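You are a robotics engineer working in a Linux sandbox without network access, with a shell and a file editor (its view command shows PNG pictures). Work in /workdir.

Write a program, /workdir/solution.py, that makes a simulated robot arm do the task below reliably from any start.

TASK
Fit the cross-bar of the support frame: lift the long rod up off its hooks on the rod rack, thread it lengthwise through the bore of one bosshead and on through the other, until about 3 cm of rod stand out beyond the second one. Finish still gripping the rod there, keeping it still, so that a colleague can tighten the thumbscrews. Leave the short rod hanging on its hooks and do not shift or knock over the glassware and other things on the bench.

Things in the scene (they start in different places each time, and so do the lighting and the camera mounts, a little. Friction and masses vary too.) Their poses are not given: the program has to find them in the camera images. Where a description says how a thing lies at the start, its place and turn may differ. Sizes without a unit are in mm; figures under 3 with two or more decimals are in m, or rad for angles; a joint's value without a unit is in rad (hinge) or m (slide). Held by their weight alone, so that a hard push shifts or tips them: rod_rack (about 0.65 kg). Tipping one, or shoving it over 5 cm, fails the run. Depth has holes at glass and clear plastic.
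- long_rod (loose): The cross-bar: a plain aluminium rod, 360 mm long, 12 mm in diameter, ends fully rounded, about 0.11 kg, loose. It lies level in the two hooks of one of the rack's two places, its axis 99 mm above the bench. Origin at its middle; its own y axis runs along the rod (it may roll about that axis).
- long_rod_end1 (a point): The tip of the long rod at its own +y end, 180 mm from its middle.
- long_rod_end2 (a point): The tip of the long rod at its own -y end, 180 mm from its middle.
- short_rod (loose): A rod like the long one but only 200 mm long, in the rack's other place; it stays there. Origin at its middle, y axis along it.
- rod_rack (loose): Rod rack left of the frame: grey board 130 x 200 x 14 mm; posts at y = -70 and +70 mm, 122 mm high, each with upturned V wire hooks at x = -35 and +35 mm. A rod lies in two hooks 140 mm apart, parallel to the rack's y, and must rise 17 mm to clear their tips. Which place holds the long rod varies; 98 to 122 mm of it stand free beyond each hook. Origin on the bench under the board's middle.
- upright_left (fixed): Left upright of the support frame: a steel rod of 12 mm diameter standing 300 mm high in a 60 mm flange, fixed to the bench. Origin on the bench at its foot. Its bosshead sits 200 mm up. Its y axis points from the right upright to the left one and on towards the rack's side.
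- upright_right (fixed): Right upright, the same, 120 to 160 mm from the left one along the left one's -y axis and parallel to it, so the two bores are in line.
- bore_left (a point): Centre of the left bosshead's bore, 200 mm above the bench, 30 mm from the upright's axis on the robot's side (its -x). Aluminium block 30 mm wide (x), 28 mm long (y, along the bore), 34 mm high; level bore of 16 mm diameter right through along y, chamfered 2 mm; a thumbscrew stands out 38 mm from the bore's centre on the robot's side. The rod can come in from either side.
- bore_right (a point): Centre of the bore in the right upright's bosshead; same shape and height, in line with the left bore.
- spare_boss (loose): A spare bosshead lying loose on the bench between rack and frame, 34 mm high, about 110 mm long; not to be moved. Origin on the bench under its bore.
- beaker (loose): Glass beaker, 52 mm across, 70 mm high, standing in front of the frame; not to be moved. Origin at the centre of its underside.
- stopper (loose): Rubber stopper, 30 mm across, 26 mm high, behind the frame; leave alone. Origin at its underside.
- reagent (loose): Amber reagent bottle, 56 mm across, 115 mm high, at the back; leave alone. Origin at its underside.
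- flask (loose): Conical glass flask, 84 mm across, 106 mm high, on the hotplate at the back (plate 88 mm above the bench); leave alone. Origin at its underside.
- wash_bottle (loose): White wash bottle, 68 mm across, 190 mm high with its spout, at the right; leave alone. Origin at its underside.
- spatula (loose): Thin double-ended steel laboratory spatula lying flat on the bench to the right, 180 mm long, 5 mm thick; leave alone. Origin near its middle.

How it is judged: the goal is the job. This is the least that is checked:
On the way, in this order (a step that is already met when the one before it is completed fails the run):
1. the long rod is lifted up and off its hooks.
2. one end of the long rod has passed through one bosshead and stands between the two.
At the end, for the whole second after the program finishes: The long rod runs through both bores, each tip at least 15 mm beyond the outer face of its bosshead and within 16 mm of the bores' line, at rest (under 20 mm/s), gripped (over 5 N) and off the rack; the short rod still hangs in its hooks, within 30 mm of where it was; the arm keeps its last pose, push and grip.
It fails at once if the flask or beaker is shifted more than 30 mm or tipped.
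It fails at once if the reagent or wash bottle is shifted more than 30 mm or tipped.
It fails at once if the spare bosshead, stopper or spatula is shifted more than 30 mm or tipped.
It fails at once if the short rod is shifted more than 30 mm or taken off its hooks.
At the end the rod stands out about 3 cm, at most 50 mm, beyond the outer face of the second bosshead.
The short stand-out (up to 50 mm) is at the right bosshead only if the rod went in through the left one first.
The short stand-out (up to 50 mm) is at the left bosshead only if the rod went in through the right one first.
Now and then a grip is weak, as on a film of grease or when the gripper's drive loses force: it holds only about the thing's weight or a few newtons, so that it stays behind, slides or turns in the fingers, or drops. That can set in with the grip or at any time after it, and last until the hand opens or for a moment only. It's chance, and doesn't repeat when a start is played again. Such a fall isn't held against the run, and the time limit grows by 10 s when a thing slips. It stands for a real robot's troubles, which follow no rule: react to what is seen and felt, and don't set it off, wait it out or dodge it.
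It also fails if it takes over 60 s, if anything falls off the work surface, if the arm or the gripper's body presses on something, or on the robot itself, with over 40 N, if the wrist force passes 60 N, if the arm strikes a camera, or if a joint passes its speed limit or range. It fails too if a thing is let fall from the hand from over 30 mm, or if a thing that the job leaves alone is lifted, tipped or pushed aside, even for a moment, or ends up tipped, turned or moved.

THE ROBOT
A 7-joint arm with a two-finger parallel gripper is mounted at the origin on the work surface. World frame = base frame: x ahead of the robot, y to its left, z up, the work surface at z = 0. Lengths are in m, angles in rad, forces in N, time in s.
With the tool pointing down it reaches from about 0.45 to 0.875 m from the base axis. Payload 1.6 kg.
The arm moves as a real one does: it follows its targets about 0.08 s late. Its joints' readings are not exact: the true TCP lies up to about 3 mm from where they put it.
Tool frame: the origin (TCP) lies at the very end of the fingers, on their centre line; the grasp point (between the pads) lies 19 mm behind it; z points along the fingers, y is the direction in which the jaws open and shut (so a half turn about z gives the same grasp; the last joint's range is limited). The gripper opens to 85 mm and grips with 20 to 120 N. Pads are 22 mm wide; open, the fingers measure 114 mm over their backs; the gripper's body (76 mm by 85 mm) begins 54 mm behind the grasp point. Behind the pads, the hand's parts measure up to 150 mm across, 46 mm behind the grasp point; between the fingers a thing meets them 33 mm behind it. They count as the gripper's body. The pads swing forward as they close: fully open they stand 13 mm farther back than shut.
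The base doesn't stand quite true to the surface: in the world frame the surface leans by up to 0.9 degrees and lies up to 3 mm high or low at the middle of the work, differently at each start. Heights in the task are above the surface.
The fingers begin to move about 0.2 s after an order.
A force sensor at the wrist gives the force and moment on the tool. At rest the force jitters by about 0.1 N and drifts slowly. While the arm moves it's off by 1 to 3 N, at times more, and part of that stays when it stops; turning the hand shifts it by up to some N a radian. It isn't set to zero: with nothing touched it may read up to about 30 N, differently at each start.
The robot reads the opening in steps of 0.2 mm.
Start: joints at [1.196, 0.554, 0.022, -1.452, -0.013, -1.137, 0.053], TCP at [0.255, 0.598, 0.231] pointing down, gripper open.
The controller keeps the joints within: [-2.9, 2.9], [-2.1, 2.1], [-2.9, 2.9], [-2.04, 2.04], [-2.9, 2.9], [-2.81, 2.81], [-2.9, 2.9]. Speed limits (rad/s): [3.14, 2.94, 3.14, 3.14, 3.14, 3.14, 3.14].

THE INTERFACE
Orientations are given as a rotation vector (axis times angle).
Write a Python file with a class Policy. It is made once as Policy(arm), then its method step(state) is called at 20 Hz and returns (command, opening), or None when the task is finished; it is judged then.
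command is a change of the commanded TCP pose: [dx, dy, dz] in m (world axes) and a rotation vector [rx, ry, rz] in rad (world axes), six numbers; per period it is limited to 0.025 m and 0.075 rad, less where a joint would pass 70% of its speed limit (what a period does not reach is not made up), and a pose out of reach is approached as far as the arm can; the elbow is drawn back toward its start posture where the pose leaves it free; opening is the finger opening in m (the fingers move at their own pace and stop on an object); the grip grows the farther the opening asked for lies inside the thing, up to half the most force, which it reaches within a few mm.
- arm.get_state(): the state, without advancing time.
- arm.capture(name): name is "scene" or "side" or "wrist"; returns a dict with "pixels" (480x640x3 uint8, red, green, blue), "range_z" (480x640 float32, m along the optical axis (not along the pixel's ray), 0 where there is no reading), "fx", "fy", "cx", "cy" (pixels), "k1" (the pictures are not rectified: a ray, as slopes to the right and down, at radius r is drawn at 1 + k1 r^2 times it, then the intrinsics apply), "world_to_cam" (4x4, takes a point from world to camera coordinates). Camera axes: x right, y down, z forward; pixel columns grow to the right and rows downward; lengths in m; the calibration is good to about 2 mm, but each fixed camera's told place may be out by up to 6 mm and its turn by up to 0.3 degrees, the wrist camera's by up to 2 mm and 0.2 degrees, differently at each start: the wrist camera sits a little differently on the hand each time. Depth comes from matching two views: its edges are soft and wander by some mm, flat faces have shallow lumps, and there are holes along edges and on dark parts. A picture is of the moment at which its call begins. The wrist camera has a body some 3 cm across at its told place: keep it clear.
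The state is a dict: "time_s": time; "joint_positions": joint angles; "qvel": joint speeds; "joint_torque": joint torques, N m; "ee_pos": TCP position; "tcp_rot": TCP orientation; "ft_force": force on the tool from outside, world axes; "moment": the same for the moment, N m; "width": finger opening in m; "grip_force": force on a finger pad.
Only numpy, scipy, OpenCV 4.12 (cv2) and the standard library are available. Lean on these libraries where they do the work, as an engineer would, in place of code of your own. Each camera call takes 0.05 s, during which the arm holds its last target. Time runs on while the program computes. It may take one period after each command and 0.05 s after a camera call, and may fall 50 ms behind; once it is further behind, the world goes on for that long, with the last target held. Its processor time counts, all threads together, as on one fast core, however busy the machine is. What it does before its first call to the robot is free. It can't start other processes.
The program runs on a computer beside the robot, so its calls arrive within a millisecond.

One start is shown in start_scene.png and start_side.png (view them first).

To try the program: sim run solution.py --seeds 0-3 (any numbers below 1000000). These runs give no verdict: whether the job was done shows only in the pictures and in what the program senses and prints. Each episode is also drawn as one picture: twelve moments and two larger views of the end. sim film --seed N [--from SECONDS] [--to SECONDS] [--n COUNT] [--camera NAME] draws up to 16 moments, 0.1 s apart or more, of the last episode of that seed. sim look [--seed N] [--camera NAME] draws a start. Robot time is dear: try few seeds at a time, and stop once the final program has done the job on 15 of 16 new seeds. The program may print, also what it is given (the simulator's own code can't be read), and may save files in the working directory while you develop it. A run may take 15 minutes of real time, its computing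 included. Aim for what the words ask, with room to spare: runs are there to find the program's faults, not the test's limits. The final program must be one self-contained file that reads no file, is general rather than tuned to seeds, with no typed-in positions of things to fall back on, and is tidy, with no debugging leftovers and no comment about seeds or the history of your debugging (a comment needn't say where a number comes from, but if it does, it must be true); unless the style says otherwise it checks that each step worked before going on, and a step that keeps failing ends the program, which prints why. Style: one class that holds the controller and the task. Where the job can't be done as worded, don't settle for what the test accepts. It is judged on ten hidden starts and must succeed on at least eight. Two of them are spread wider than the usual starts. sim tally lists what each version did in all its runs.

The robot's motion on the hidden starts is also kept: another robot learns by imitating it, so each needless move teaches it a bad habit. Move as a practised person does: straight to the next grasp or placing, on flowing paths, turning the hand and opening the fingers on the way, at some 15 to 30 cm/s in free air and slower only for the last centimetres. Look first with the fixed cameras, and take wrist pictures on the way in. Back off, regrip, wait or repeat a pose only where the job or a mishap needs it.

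View /workdir/start_scene.png

View /workdir/start_side.png

```bash
cd /workdir; ls -la; sim --help; sim run --help; sim film --help; sim look --help; nproc; python3 -V
```

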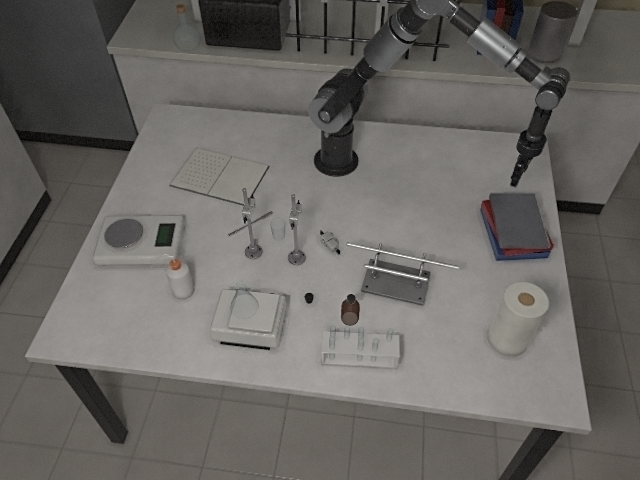

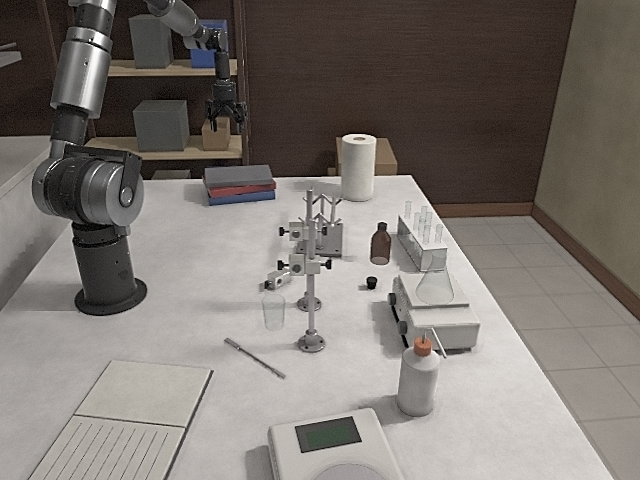

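```text
total 828
drwxr-xr-x  3 agent agent   4096 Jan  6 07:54 .
drwxr-xr-x 23 root  root    4096 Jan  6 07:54 ..
drwxr-xr-x  2 agent agent   4096 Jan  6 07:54 pics
-rw-r--r--  1 agent agent 381585 Jan  1  1970 start_scene.png
-rw-r--r--  1 agent agent 447515 Jan  1  1970 start_side.png
usage: sim [-h] {run,look,film,tally} ...

positional arguments:
  {run,look,film,tally}

options:
  -h, --help            show this help message and exit
usage: sim run [-h] [--seeds SEEDS] [--film] program

positional arguments:
  program

options:
  -h, --help     show this help message and exit
  --seeds SEEDS
  --film
usage: sim film [-h] [--seed SEED] [--from START] [--to STOP] [--n N]
                [--camera CAMERA]

options:
  -h, --help       show this help message and exit
  --seed SEED
  --from START
  --to STOP
  --n N
  --camera CAMERA
usage: sim look [-h] [--seed SEED] [--camera CAMERA]

options:
  -h, --help       show this help message and exit
  --seed SEED
  --camera CAMERA
4
Python 3.13.15
```

```bash
cd /workdir; mkdir -p d; cat > grab.py <<'E'
import numpy as np, pickle, time, os
class Policy:
    def __init__(s, arm):
        s.arm=arm
        d={n:arm.capture(n) for n in ('scene','side','wrist')}
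        d['state']=arm.get_state()
        k=len([f for f in os.listdir('d') if f.startswith('s')])
        pickle.dump(d,open(f'd/s{k}.pkl','wb'))
        print(k,d['state'])
        for n in ('scene','side','wrist'):
            print(n,{a:b for a,b in d[n].items() if a not in('pixels','range_z')})
    def step(s,st): return None
E
sim run grab.py --seeds 0-0; ls d pics
```

```text
seed 0: ran (1.45 s)
  peaks (forces smoothed over 0.04 s; joint_speed as a share of its limit): {'wrist_N': 0.02, 'joint_speed': 0.0}
  printed:
    0 {'time_s': 0.15, 'joint_positions': array([ 1.19620059,  0.55439119,  0.02246574, -1.4515293 , -0.01291899,
           -1.13656532,  0.05279666]), 'qvel': array([ 0.0010652 ,  0.00119885, -0.0015236 ,  0.00045698,  0.00266092,
            0.00147942,  0.00013058]), 'joint_torque': array([-8.55655865e-02, -4.15263480e+01, -1.78019511e+00,  1.42312650e+01,
           -5.50999066e-01, -1.86664130e-02, -9.13414104e-03]), 'ee_pos': array([0.25471373, 0.5979714 , 0.23080714]), 'tcp_rot': array([ 2.62051026e+00,  1.73213500e+00, -1.04692202e-03]), 'ft_force': array([  4.6782459 ,   9.17804865, -15.27647249]), 'moment': array([ 0.21969447, -0.2789039 , -0.09772292]), 'grip_force': 0.0, 'width': 0.085314}
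    scene {'fx': 590.9616554681347, 'fy': 590.9616554681347, 'cx': 316.6069210461443, 'cy': 246.4512161162086, 'k1': 0.06730925674323233, 'world_to_cam': array([[-0.13812176,  0.99030624,  0.01469429,  0.04124032],
           [ 0.77532848,  0.11734596, -0.62056077, -0.31838721],
           [-0.61626952, -0.07432004, -0.78402067,  2.26429083],
           [ 0.        ,  0.        ,  0.        ,  1.        ]])}
    side {'fx': 515.8887657638761, 'fy': 515.8887657638761, 'cx': 324.91805392101674, 'cy': 239.51303114048176, 'k1': -0.04450415871649695, 'world_to_cam': array([[ 0.99436031, -0.10581486,  0.00712715, -0.52971793],
           [-0.03985089, -0.43507221, -0.89951324,  0.15022376],
           [ 0.09828269,  0.89415624, -0.43683536,  1.27438941],
           [ 0.        ,  0.        ,  0.        ,  1.        ]])}
    wrist {'fx': 383.6896119219608, 'fy': 383.6896119219608, 'cx': 316.9547389561941, 'cy': 237.2469244915877, 'k1': -0.07623288135107747, 'world_to_cam': array([[ 9.20030416e-01, -3.91846944e-01, -7.63392012e-05,
            -5.49937785e-03],
           [-3.77817295e-01, -8.87141369e-01,  2.65017513e-01,
             5.92263363e-01],
           [-1.03914026e-01, -2.43795331e-01, -9.64243596e-01,
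             5.49855995e-01],
           [ 0.00000000e+00,  0.00000000e+00,  0.00000000e+00,
             1.00000000e+00]])}
1 run
d:
s0.pkl

pics:
```

```bash
cd /workdir; sed -i '/print/d;/for n in (.scene.,.side.,.wrist.):$/d' grab.py; sim run grab.py --seeds 1-11 | grep -c ran; ls d pics; cat > u.py <<'E'
import numpy as np,pickle,cv2
def load(k): return pickle.load(open(f'd/{k}.pkl','rb'))
def cloud(c):
    v,u=np.mgrid[:480,:640]
    x=(u-c['cx'])/c['fx'];y=(v-c['cy'])/c['fy'];a,b=x,y
    for _ in range(6):
        s=1+c['k1']*(a*a+b*b);a=x/s;b=y/s
    z=c['range_z'];P=np.stack([a*z,b*z,z],-1);T=np.linalg.inv(c['world_to_cam'])
    W=P@T[:3,:3].T+T[:3,3];W[z==0]=np.nan;return W
def proj(c,P):
    T=c['world_to_cam'];q=np.asarray(P)@T[:3,:3].T+T[:3,3];a=q[...,:2]/q[...,2:]
    a=a*(1+c['k1']*(a*a).sum(-1,keepdims=True));return a*[c['fx'],c['fy']]+[c['cx'],c['cy']]
def hcol(W,lo=-.02,hi=.32):
    h=np.nan_to_num((W[...,2]-lo)/(hi-lo));im=cv2.applyColorMap((h.clip(0,1)*255).astype('u1'),cv2.COLORMAP_TURBO);im[np.isnan(W[...,2])]=0;return im
E
python3 -c "
from u import *
d=load('s0');r=[]
for n,(x,y,w,h) in (('scene',(210,160,270,170)),('side',(200,180,270,170))):
    c=d[n];print(np.linalg.inv(c['world_to_cam'])[:3,3])
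    r.append(cv2.resize(np.hstack([c['pixels'][y:y+h,x:x+w,::-1],hcol(cloud(c))[y:y+h,x:x+w]]),None,fx=3.5,fy=3.5,interpolation=cv2.INTER_NEAREST))
cv2.imwrite('a.png',np.vstack(r))
c=d['wrist'];cv2.imwrite('b.png',np.hstack([c['pixels'][...,::-1],hcol(cloud(c))]))
from scipy.spatial.transform import Rotation as R
s=d['state'];T=np.eye(4);T[:3,:3]=R.from_rotvec(s['tcp_rot']).as_matrix();T[:3,3]=s['ee_pos'];print(T.round(3));print(np.linalg.inv(c['world_to_cam']@T).round(4))
cv2.imwrite('c.png',np.vstack([np.hstack([load(f's{i*3+j}')['scene']['pixels'][60:420,:,::-1] for j in range(3)]) for i in range(4)]))
"
```

View /workdir/a.png

View /workdir/b.png

View /workdir/c.png

```text
11
d:
s0.pkl
s1.pkl
s10.pkl
s11.pkl
s2.pkl
s3.pkl
s4.pkl
s5.pkl
s6.pkl
s7.pkl
s8.pkl
s9.pkl

pics:
[1.64796429 0.1648031  1.5770662 ]
[ 0.40746661 -1.13019709  0.69560199]
[[ 0.392  0.92  -0.     0.255]
 [ 0.92  -0.392 -0.001  0.598]
 [-0.001 -0.    -1.     0.231]
 [ 0.     0.     0.     1.   ]]
[[ 0.     -0.9644 -0.2643  0.0667]
 [ 1.      0.      0.      0.0055]
 [ 0.     -0.2643  0.9644 -0.1425]
 [ 0.      0.      0.      1.    ]]
```

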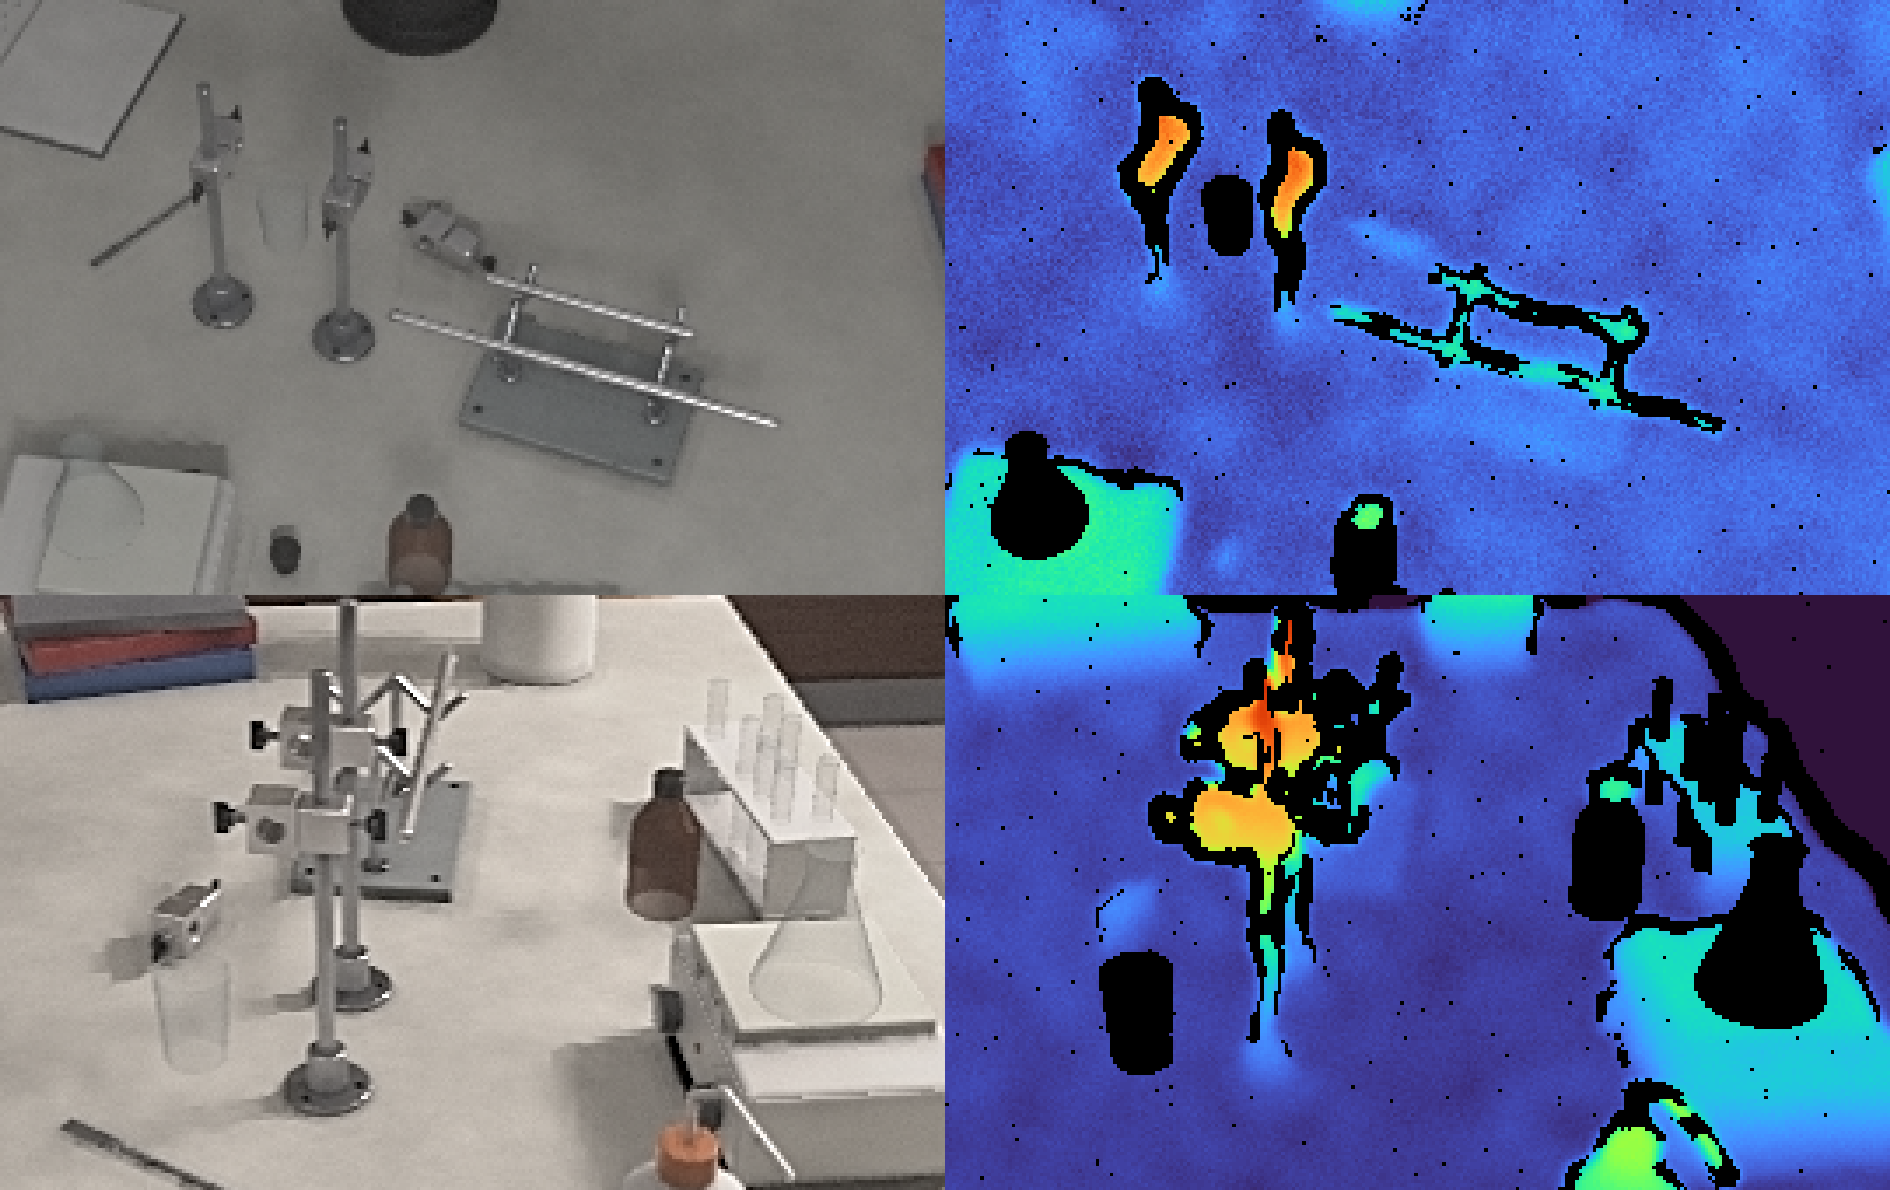

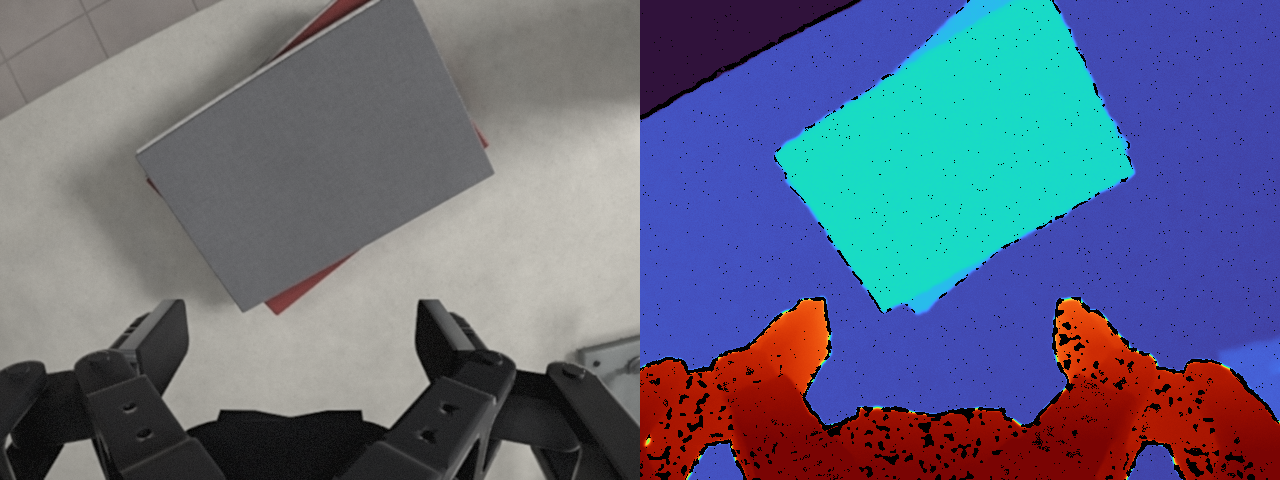

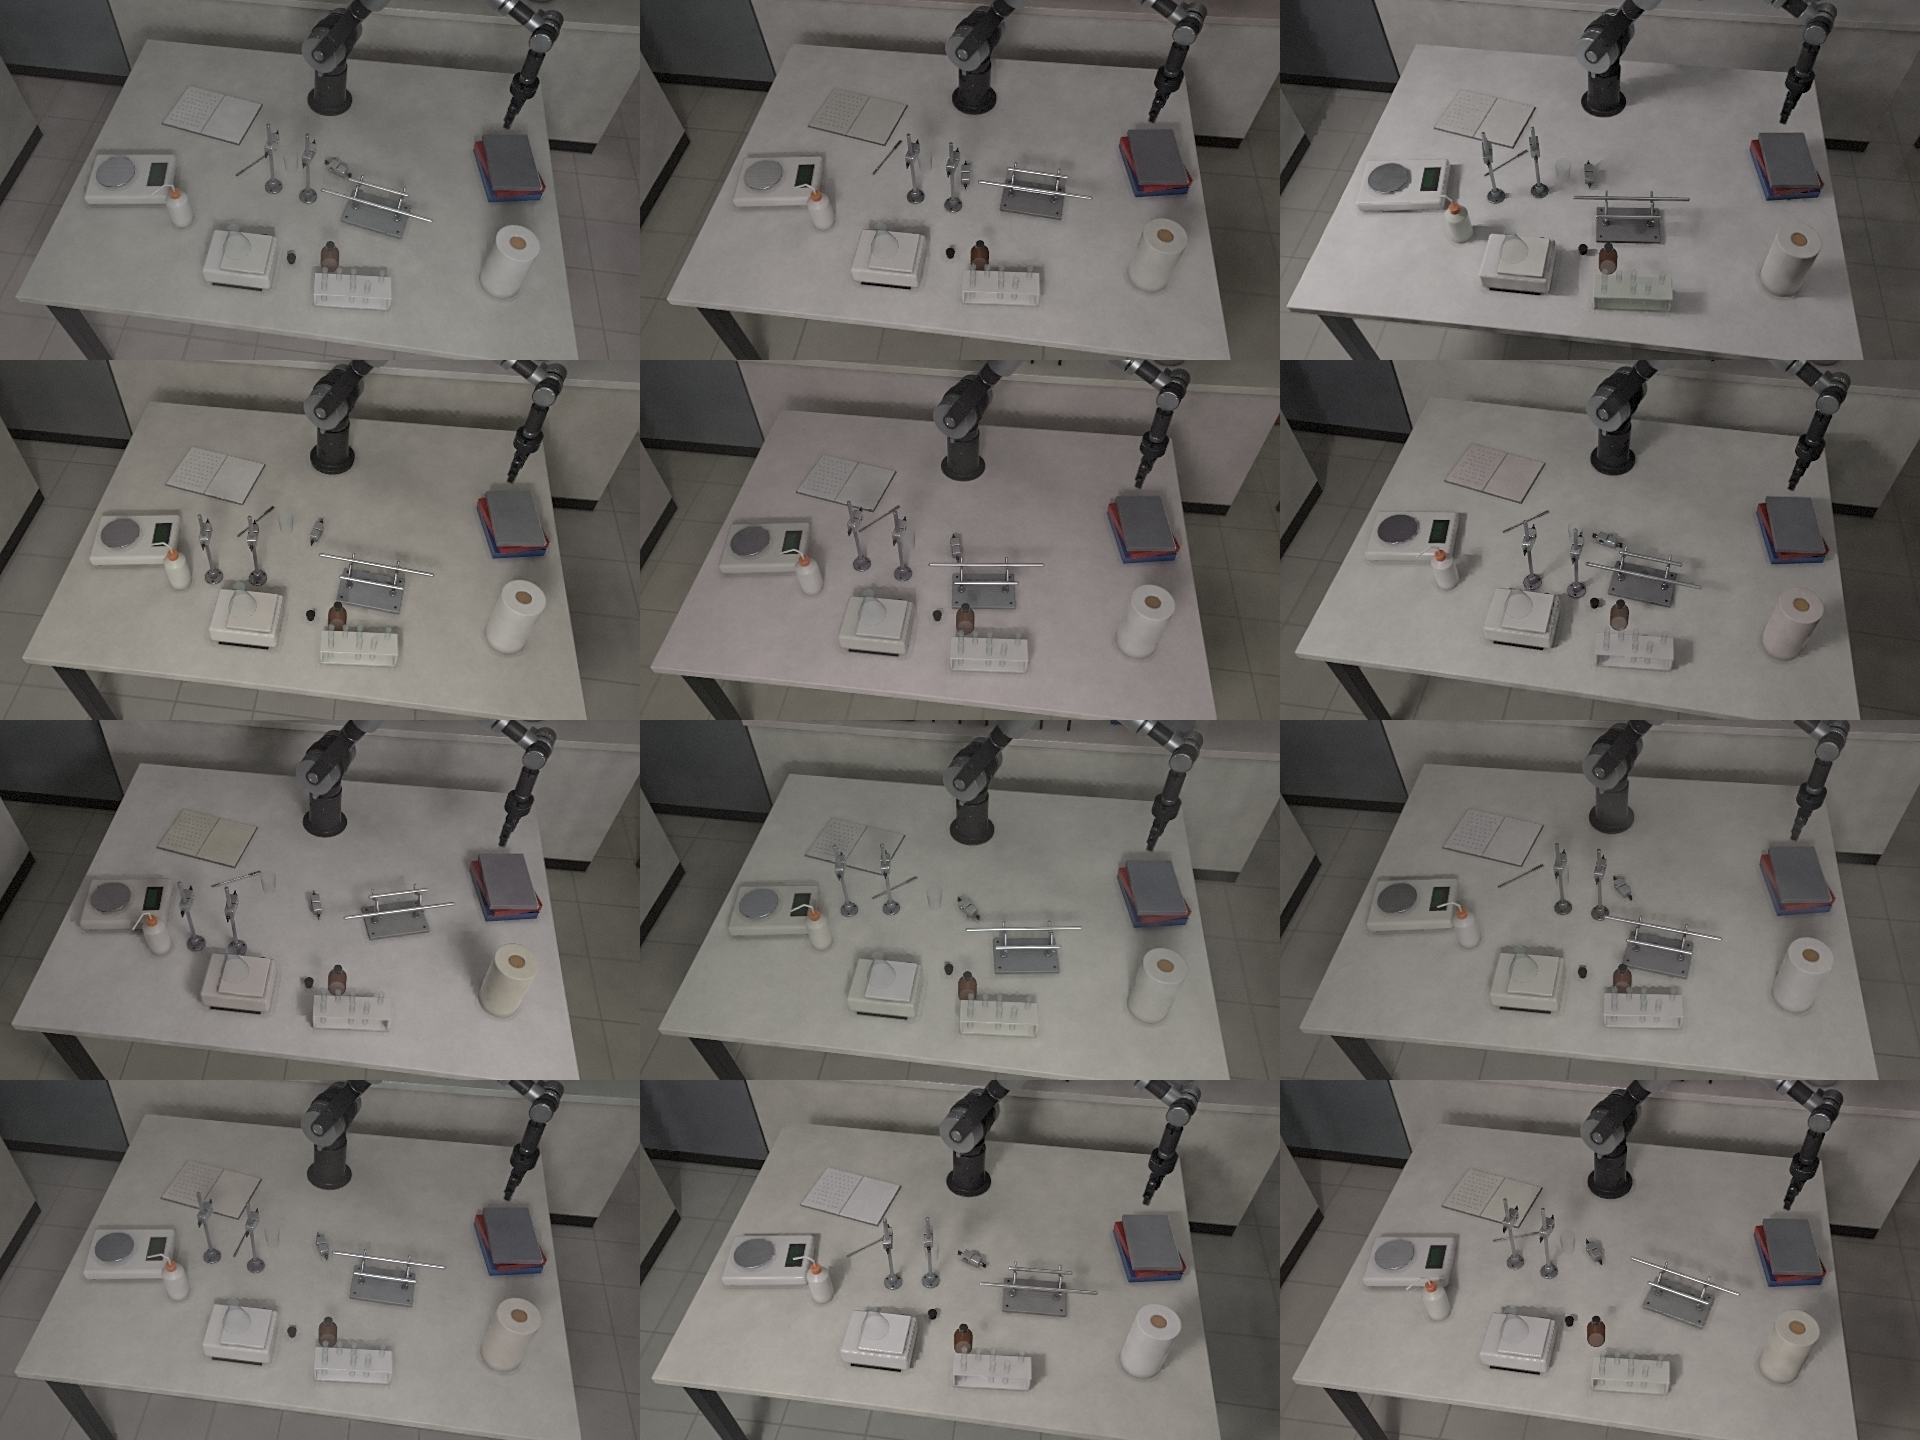

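```bash
cd /workdir; cat > co.py <<'E'
from u import *
from scipy import ndimage as ni
import time
def bench(W):
    P=W[::4,::4].reshape(-1,3);P=P[np.isfinite(P[:,2])]
    r=np.hypot(P[:,0],P[:,1]);P=P[(r<1.0)&(P[:,0]>.2)&(abs(P[:,2])<.04)]
    A=np.c_[P[:,:2],np.ones(len(P))];k=np.ones(len(P),bool)
    for t in (.02,.012,.008,.008):
        c=np.linalg.lstsq(A[k],P[k,2],rcond=None)[0];k=abs(A@c-P[:,2])<t
    return c
def bosses(W,H):
    m=(H>.17)&(H<.25)&(W[...,0]>.3)&(np.hypot(W[...,0],W[...,1])<1)
    l,n=ni.label(m);out=[]
    for i in range(1,n+1):
        P=W[l==i]
        if len(P)>15: out.append((len(P),np.median(P,0).round(3),np.ptp(P,axis=0).round(3),np.median(H[l==i]).round(3)))
    return out
def rod(c,W,H,pl):
    ev=(np.isnan(H)|((H>.035)&(H<.14))).astype('f4')
    best=[];s=.004
    for a in np.radians(np.arange(-40,41,2.)):
        d=np.array([-np.sin(a),np.cos(a)]);n=np.array([d[1],-d[0]])
        U,V=np.meshgrid(np.arange(-.6,.6,s),np.arange(-.4,.4,s))
        XY=np.array([.6,.1])+U[...,None]*d+V[...,None]*n
        uv=proj(c,np.dstack([XY,XY@pl[:2]+pl[2]+.099])).astype('f4')
        E=cv2.remap(ev,uv[...,0],uv[...,1],1)
        on=cv2.blur(E,(1,3));r=on-np.maximum(np.roll(on,6,0),np.roll(on,-6,0))
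        S=cv2.blur(r,(91,1));i=np.unravel_index(S.argmax(),S.shape);best.append((S[i],a,XY[i]))
    return max(best,key=lambda b:b[0])
if __name__=='__main__':
  ims=[]
  for k in range(12):
    d=load(f's{k}');c=d['scene'];W=cloud(c);pl=bench(W);H=W[...,2]-W[...,:2]@pl[:2]-pl[2]
    print(k,pl.round(4),bench(cloud(d['side'])).round(4))
    for b in bosses(W,H):print('   ',b)
    sc,a,p=rod(c,W,H,pl);print('  rod',round(sc,2),np.degrees(a).round(),p.round(3))
    im=c['pixels'][...,::-1].copy();dd=np.array([-np.sin(a),np.cos(a)])
    for e in(-.18,.18):
        q=p+e*dd;cv2.circle(im,tuple(proj(c,[*q,q@pl[:2]+pl[2]+.099]).round().astype(int)),4,(0,0,255))
    ims.append(cv2.resize(np.vstack([im[200:330,300:530],hcol(W)[200:330,300:530]]),None,fx=2,fy=2))
    T=np.linalg.inv(d['wrist']['world_to_cam'])
    from scipy.spatial.transform import Rotation as R
    s=d['state'];E=np.eye(4);E[:3,:3]=R.from_rotvec(s['tcp_rot']).as_matrix();E[:3,3]=s['ee_pos'];X=np.linalg.inv(E)@T;print('  cam',X[:3,3].round(4),X[:3,2].round(3),round(d['wrist']['fx']))
  cv2.imwrite('a.png',np.vstack([np.hstack(ims[i*4:i*4+4]) for i in range(3)]))
E
python3 co.py
```

View /workdir/a.png

```text
0 [-0.0039  0.0131  0.0172] [-0.0074  0.011   0.0061]
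    (154, array([ 0.428, -0.125,  0.221]), array([0.086, 0.036, 0.061]), np.float64(0.207))
    (139, array([ 0.46 , -0.006,  0.223]), array([0.096, 0.027, 0.067]), np.float64(0.208))
    (1373, array([0.709, 0.592, 0.23 ]), array([0.14 , 0.118, 0.052]), np.float64(0.207))
  rod 0.97 2.0 [ 1.005 -0.486]
  cam [ 0.0667  0.0055 -0.1425] [-0.264  0.     0.964] 384
1 [ 0.0015  0.0164 -0.0059] [ 0.0046  0.0115 -0.0031]
    (153, array([ 0.481, -0.127,  0.199]), array([0.105, 0.035, 0.062]), np.float64(0.206))
    (136, array([ 0.502, -0.005,  0.197]), array([0.087, 0.03 , 0.066]), np.float64(0.202))
    (1501, array([0.718, 0.6  , 0.21 ]), array([0.137, 0.125, 0.049]), np.float64(0.205))
  rod 0.96 2.0 [ 1.009 -0.486]
  cam [ 0.0667  0.0055 -0.1425] [-0.264 -0.     0.964] 384
2 [-0.0126  0.0038 -0.0046] [-0.0155 -0.0018  0.0053]
    (98, array([ 0.448, -0.17 ,  0.199]), array([0.106, 0.037, 0.072]), np.float64(0.21))
    (101, array([ 0.489, -0.301,  0.201]), array([0.104, 0.04 , 0.069]), np.float64(0.212))
    (1462, array([0.714, 0.6  , 0.193]), array([0.133, 0.123, 0.048]), np.float64(0.204))
  rod 0.94 2.0 [ 1.009 -0.486]
  cam [ 0.0667  0.0055 -0.1425] [-0.264 -0.     0.964] 384
3 [ 0.0161  0.0001 -0.0155] [ 0.0116 -0.0022 -0.0144]
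    (138, array([ 0.594, -0.318,  0.203]), array([0.09 , 0.028, 0.058]), np.float64(0.209))
    (116, array([ 0.577, -0.179,  0.202]), array([0.1  , 0.023, 0.062]), np.float64(0.208))
    (1409, array([0.711, 0.593, 0.203]), array([0.144, 0.123, 0.053]), np.float64(0.207))
  rod 0.86 2.0 [ 1.014 -0.418]
  cam [ 0.0667  0.0055 -0.1425] [-0.264  0.     0.964] 384
4 [-0.0111 -0.0009  0.018 ] [-0.0129  0.0005  0.0112]
    (156, array([ 0.506, -0.274,  0.218]), array([0.078, 0.037, 0.053]), np.float64(0.205))
    (179, array([ 0.533, -0.131,  0.215]), array([0.086, 0.037, 0.059]), np.float64(0.203))
    (1405, array([0.717, 0.596, 0.216]), array([0.14 , 0.125, 0.05 ]), np.float64(0.207))
  rod 0.92 4.0 [ 1.017 -0.472]
  cam [ 0.0667  0.0055 -0.1425] [-0.264  0.     0.964] 384
5 [-0.003   0.0097  0.0009] [-0.0002  0.0151  0.0042]
    (161, array([ 0.594, -0.182,  0.206]), array([0.092, 0.034, 0.06 ]), np.float64(0.209))
    (161, array([ 0.605, -0.038,  0.209]), array([0.108, 0.027, 0.073]), np.float64(0.21))
    (1308, array([0.712, 0.591, 0.211]), array([0.136, 0.119, 0.05 ]), np.float64(0.206))
  rod 0.89 -6.0 [0.59  0.157]
  cam [ 0.0667  0.0055 -0.1425] [-0.264 -0.     0.964] 384
6 [-0.0103  0.0025  0.0122] [-0.0083  0.0014  0.0047]
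    (204, array([ 0.616, -0.343,  0.21 ]), array([0.098, 0.038, 0.06 ]), np.float64(0.205))
    (181, array([ 0.616, -0.208,  0.207]), array([0.093, 0.03 , 0.058]), np.float64(0.202))
    (1377, array([0.718, 0.593, 0.213]), array([0.144, 0.122, 0.052]), np.float64(0.206))
  rod 0.82 16.0 [0.484 0.287]
  cam [ 0.0667  0.0055 -0.1425] [-0.264  0.     0.964] 384
7 [-0.0026 -0.0055 -0.0113] [-0.0088 -0.0052  0.0013]
    (105, array([ 0.445, -0.369,  0.201]), array([0.093, 0.034, 0.067]), np.float64(0.211))
    (52, array([ 0.421, -0.233,  0.198]), array([0.049, 0.016, 0.068]), np.float64(0.209))
    (1410, array([0.718, 0.592, 0.19 ]), array([0.149, 0.109, 0.056]), np.float64(0.207))
  rod 0.88 8.0 [0.539 0.217]
  cam [ 0.0667  0.0055 -0.1425] [-0.264 -0.     0.964] 384
8 [ 0.0037  0.0129 -0.0002] [ 0.0056  0.0117 -0.0004]
    (154, array([ 0.434, -0.106,  0.207]), array([0.093, 0.025, 0.059]), np.float64(0.207))
    (110, array([0.437, 0.012, 0.206]), array([0.094, 0.019, 0.06 ]), np.float64(0.204))
    (1438, array([0.709, 0.597, 0.216]), array([0.137, 0.125, 0.051]), np.float64(0.206))
  rod 0.9 2.0 [ 1.001 -0.482]
  cam [ 0.0667  0.0055 -0.1425] [-0.264  0.     0.964] 384
9 [-0.0072  0.0063  0.0068] [-0.0164  0.0091  0.0172]
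    (170, array([ 0.453, -0.327,  0.211]), array([0.083, 0.041, 0.058]), np.float64(0.21))
    (128, array([ 0.474, -0.179,  0.206]), array([0.086, 0.028, 0.054]), np.float64(0.204))
    (1398, array([0.724, 0.601, 0.212]), array([0.133, 0.123, 0.052]), np.float64(0.207))
  rod 0.98 2.0 [ 1.017 -0.486]
  cam [ 0.0667  0.0055 -0.1425] [-0.264 -0.     0.964] 384
10 [-0.0122 -0.0015  0.005 ] [-0.0142 -0.0019  0.0061]
    (104, array([ 0.506, -0.177,  0.204]), array([0.085, 0.02 , 0.062]), np.float64(0.205))
    (127, array([ 0.487, -0.054,  0.204]), array([0.095, 0.035, 0.069]), np.float64(0.205))
    (1489, array([0.713, 0.602, 0.201]), array([0.146, 0.121, 0.051]), np.float64(0.206))
  rod 0.85 2.0 [ 1.01  -0.406]
  cam [ 0.0667  0.0055 -0.1425] [-0.264  0.     0.964] 384
11 [ 0.0027 -0.0051 -0.0026] [ 0.0037 -0.0048  0.001 ]
    (152, array([ 0.415, -0.268,  0.205]), array([0.083, 0.043, 0.053]), np.float64(0.205))
    (152, array([ 0.44 , -0.144,  0.207]), array([0.089, 0.03 , 0.059]), np.float64(0.208))
    (1428, array([0.707, 0.589, 0.204]), array([0.144, 0.117, 0.053]), np.float64(0.207))
  rod 0.86 -14.0 [0.479 0.291]
  cam [ 0.0667  0.0055 -0.1425] [-0.264  0.     0.964] 384
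```

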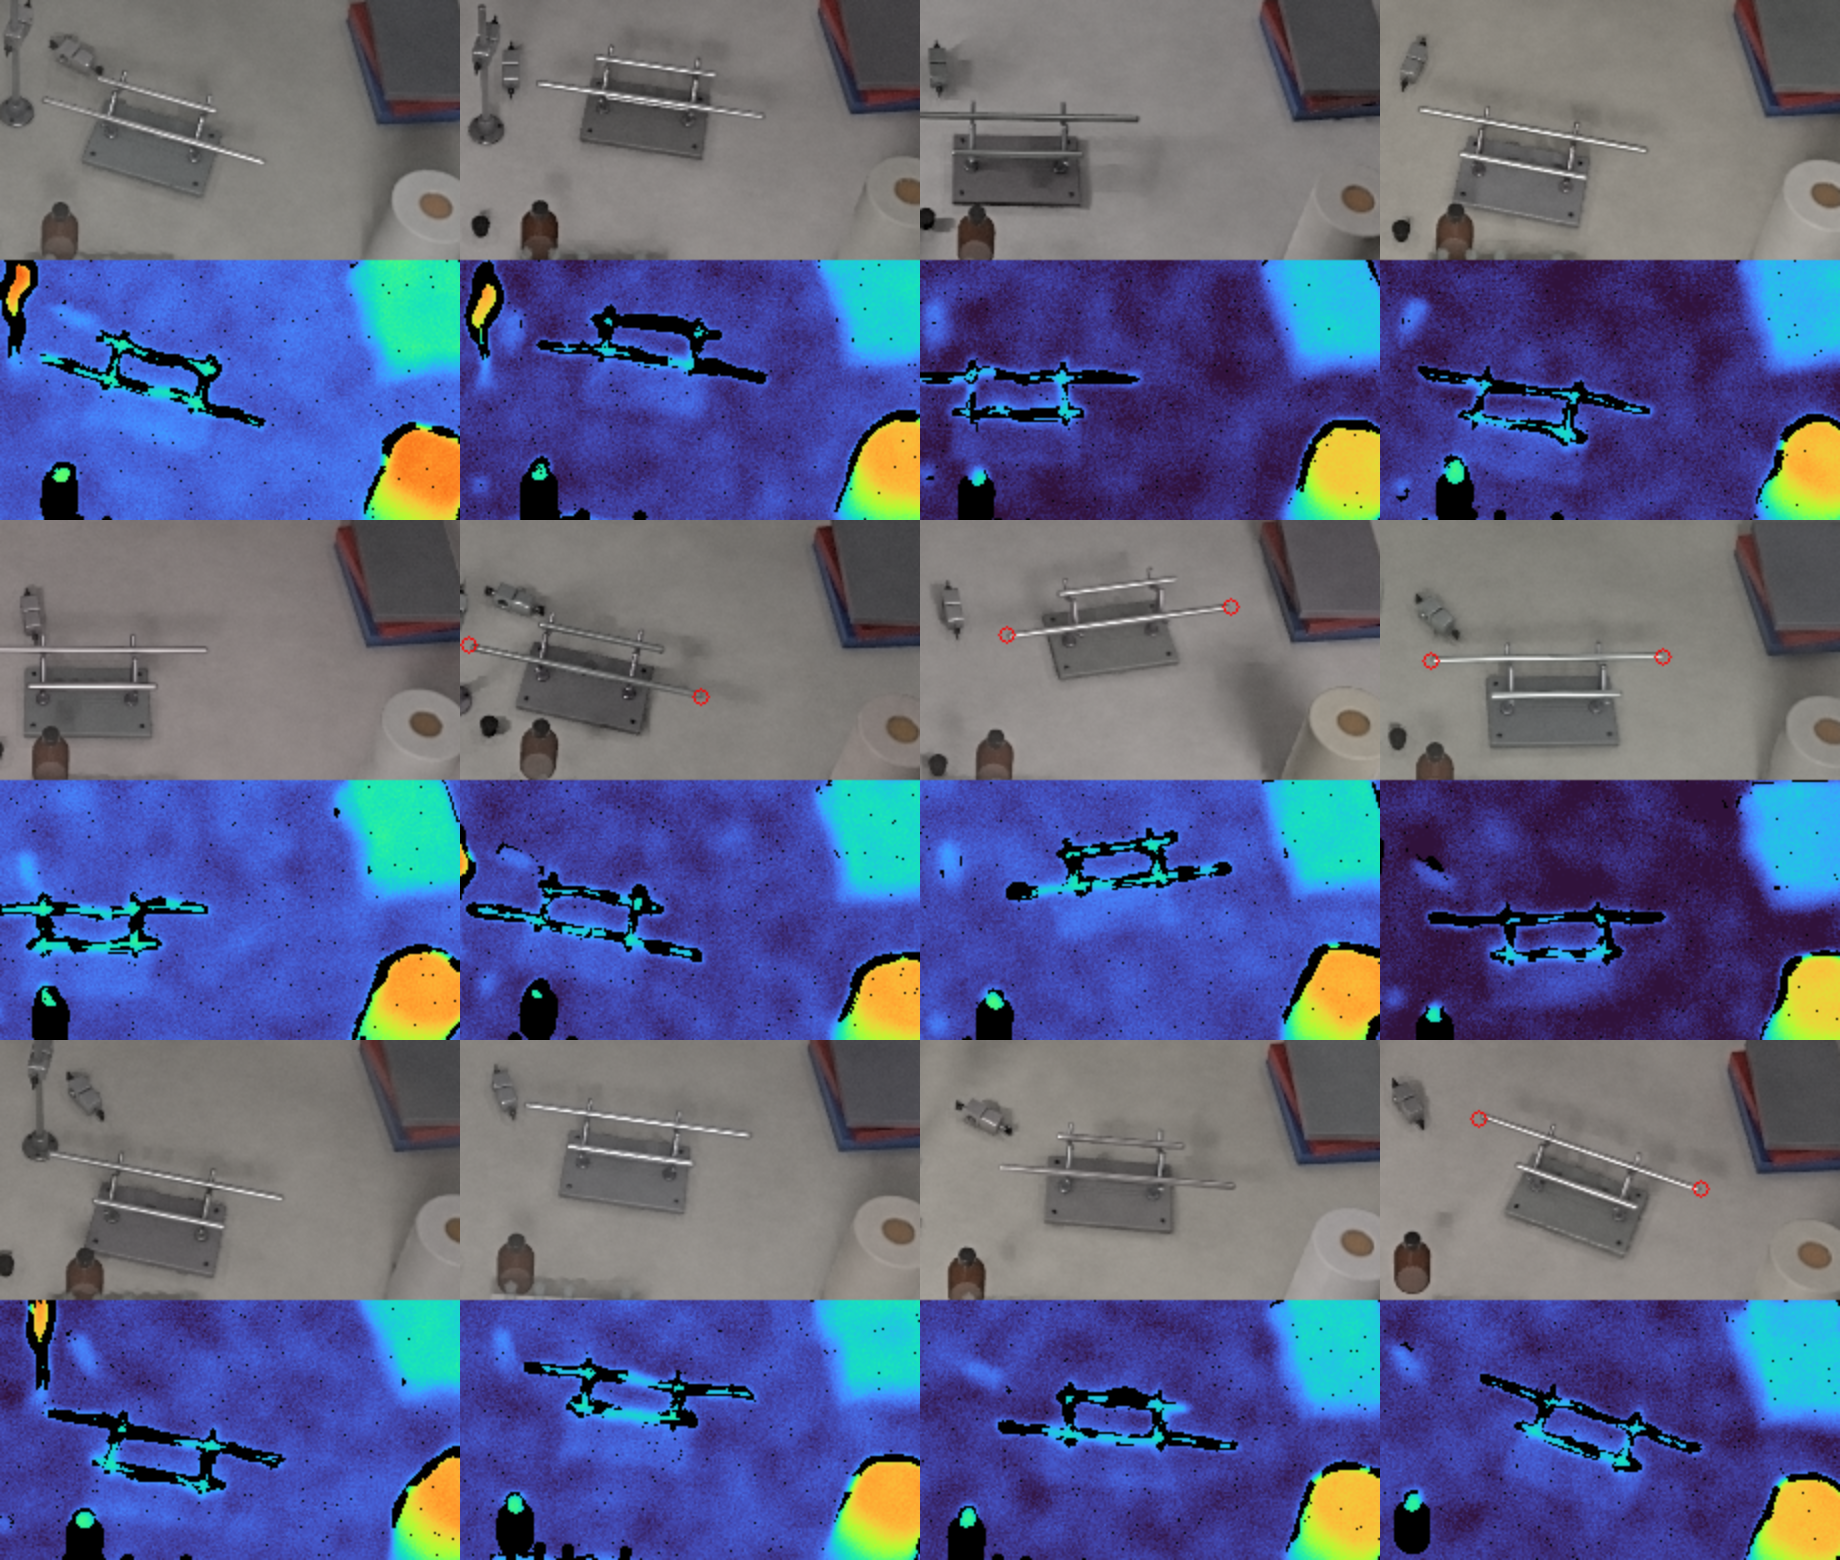

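```bash
cd /workdir; cat > ex.py <<'E'
import numpy as np, pickle
from scipy.spatial.transform import Rotation as R
def ori(yaw,tilt,roll):
    base=R.from_matrix(np.array([[0,-1,0],[-1,0,0],[0,0,-1.]]).T)
    return R.from_euler('z',yaw,degrees=True)*R.from_euler('y',roll,degrees=True)*R.from_euler('x',-tilt,degrees=True)*base
class Policy:
    def __init__(s,arm): s.arm=arm;s.g=s.run();s.log=[];s.pics=[]
    def step(s,st):
        s.st=st;s.log.append((st,getattr(s,'p',None),getattr(s,'r',None)));return next(s.g,None)
    def go(s,p,r,T,w=.045,cap=()):
        p0,r0=s.p,s.r;n=int(T*20);dv=(r*r0.inv()).as_rotvec()
        for i in range(1,n+1):
            t=i/n;u=t*t*(3-2*t);pn=p0+u*(np.array(p)-p0);rn=R.from_rotvec(dv*u)*r0
            c=np.r_[pn-s.p,(rn*s.r.inv()).as_rotvec()];s.p,s.r=pn,rn
            if i in cap: s.pics.append((s.arm.get_state(),s.arm.capture('wrist')))
            yield c,w
    def run(s):
        s.p=s.st['ee_pos'].copy();s.r=R.from_rotvec(s.st['tcp_rot'])
        yield from s.go([.58,.30,.24],ori(-6,40,-10),3.4,cap=(40,50,60))
        yield from s.go([.60,.27,.15],ori(-6,40,-10),1,cap=(10,))
        yield from s.go(s.p,s.r,.4,cap=(7,))
        yield from s.go([.61,.27,.20],ori(-4,40,0),1)
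        yield from s.go(s.p,s.r,.4,cap=(7,))
        yield from s.go([.60,.15,.20],ori(-4,40,0),1,cap=(10,))
        yield from s.go([.59,.08,.20],ori(-4,40,0),1,w=.012)
        yield from s.go(s.p,s.r,.4,w=.012,cap=(7,))
        yield from s.go([.45,.1,.25],ori(10,30,20),1.5,w=.012)
        yield from s.go([.35,.1,.20],ori(10,30,0),1.5,w=.012)
        yield from s.go(s.p,s.r,.4,w=.012)
        pickle.dump(([(a,b,None if c is None else c.as_rotvec()) for a,b,c in s.log],s.pics),open('d/ex.pkl','wb'))
E
python3 -c "
from ex import *
print(ori(0,40,-10).as_matrix().round(2))"

```

```text
[[-0.11 -0.98  0.13]
 [-0.77 -0.   -0.64]
 [ 0.63 -0.17 -0.75]]
```

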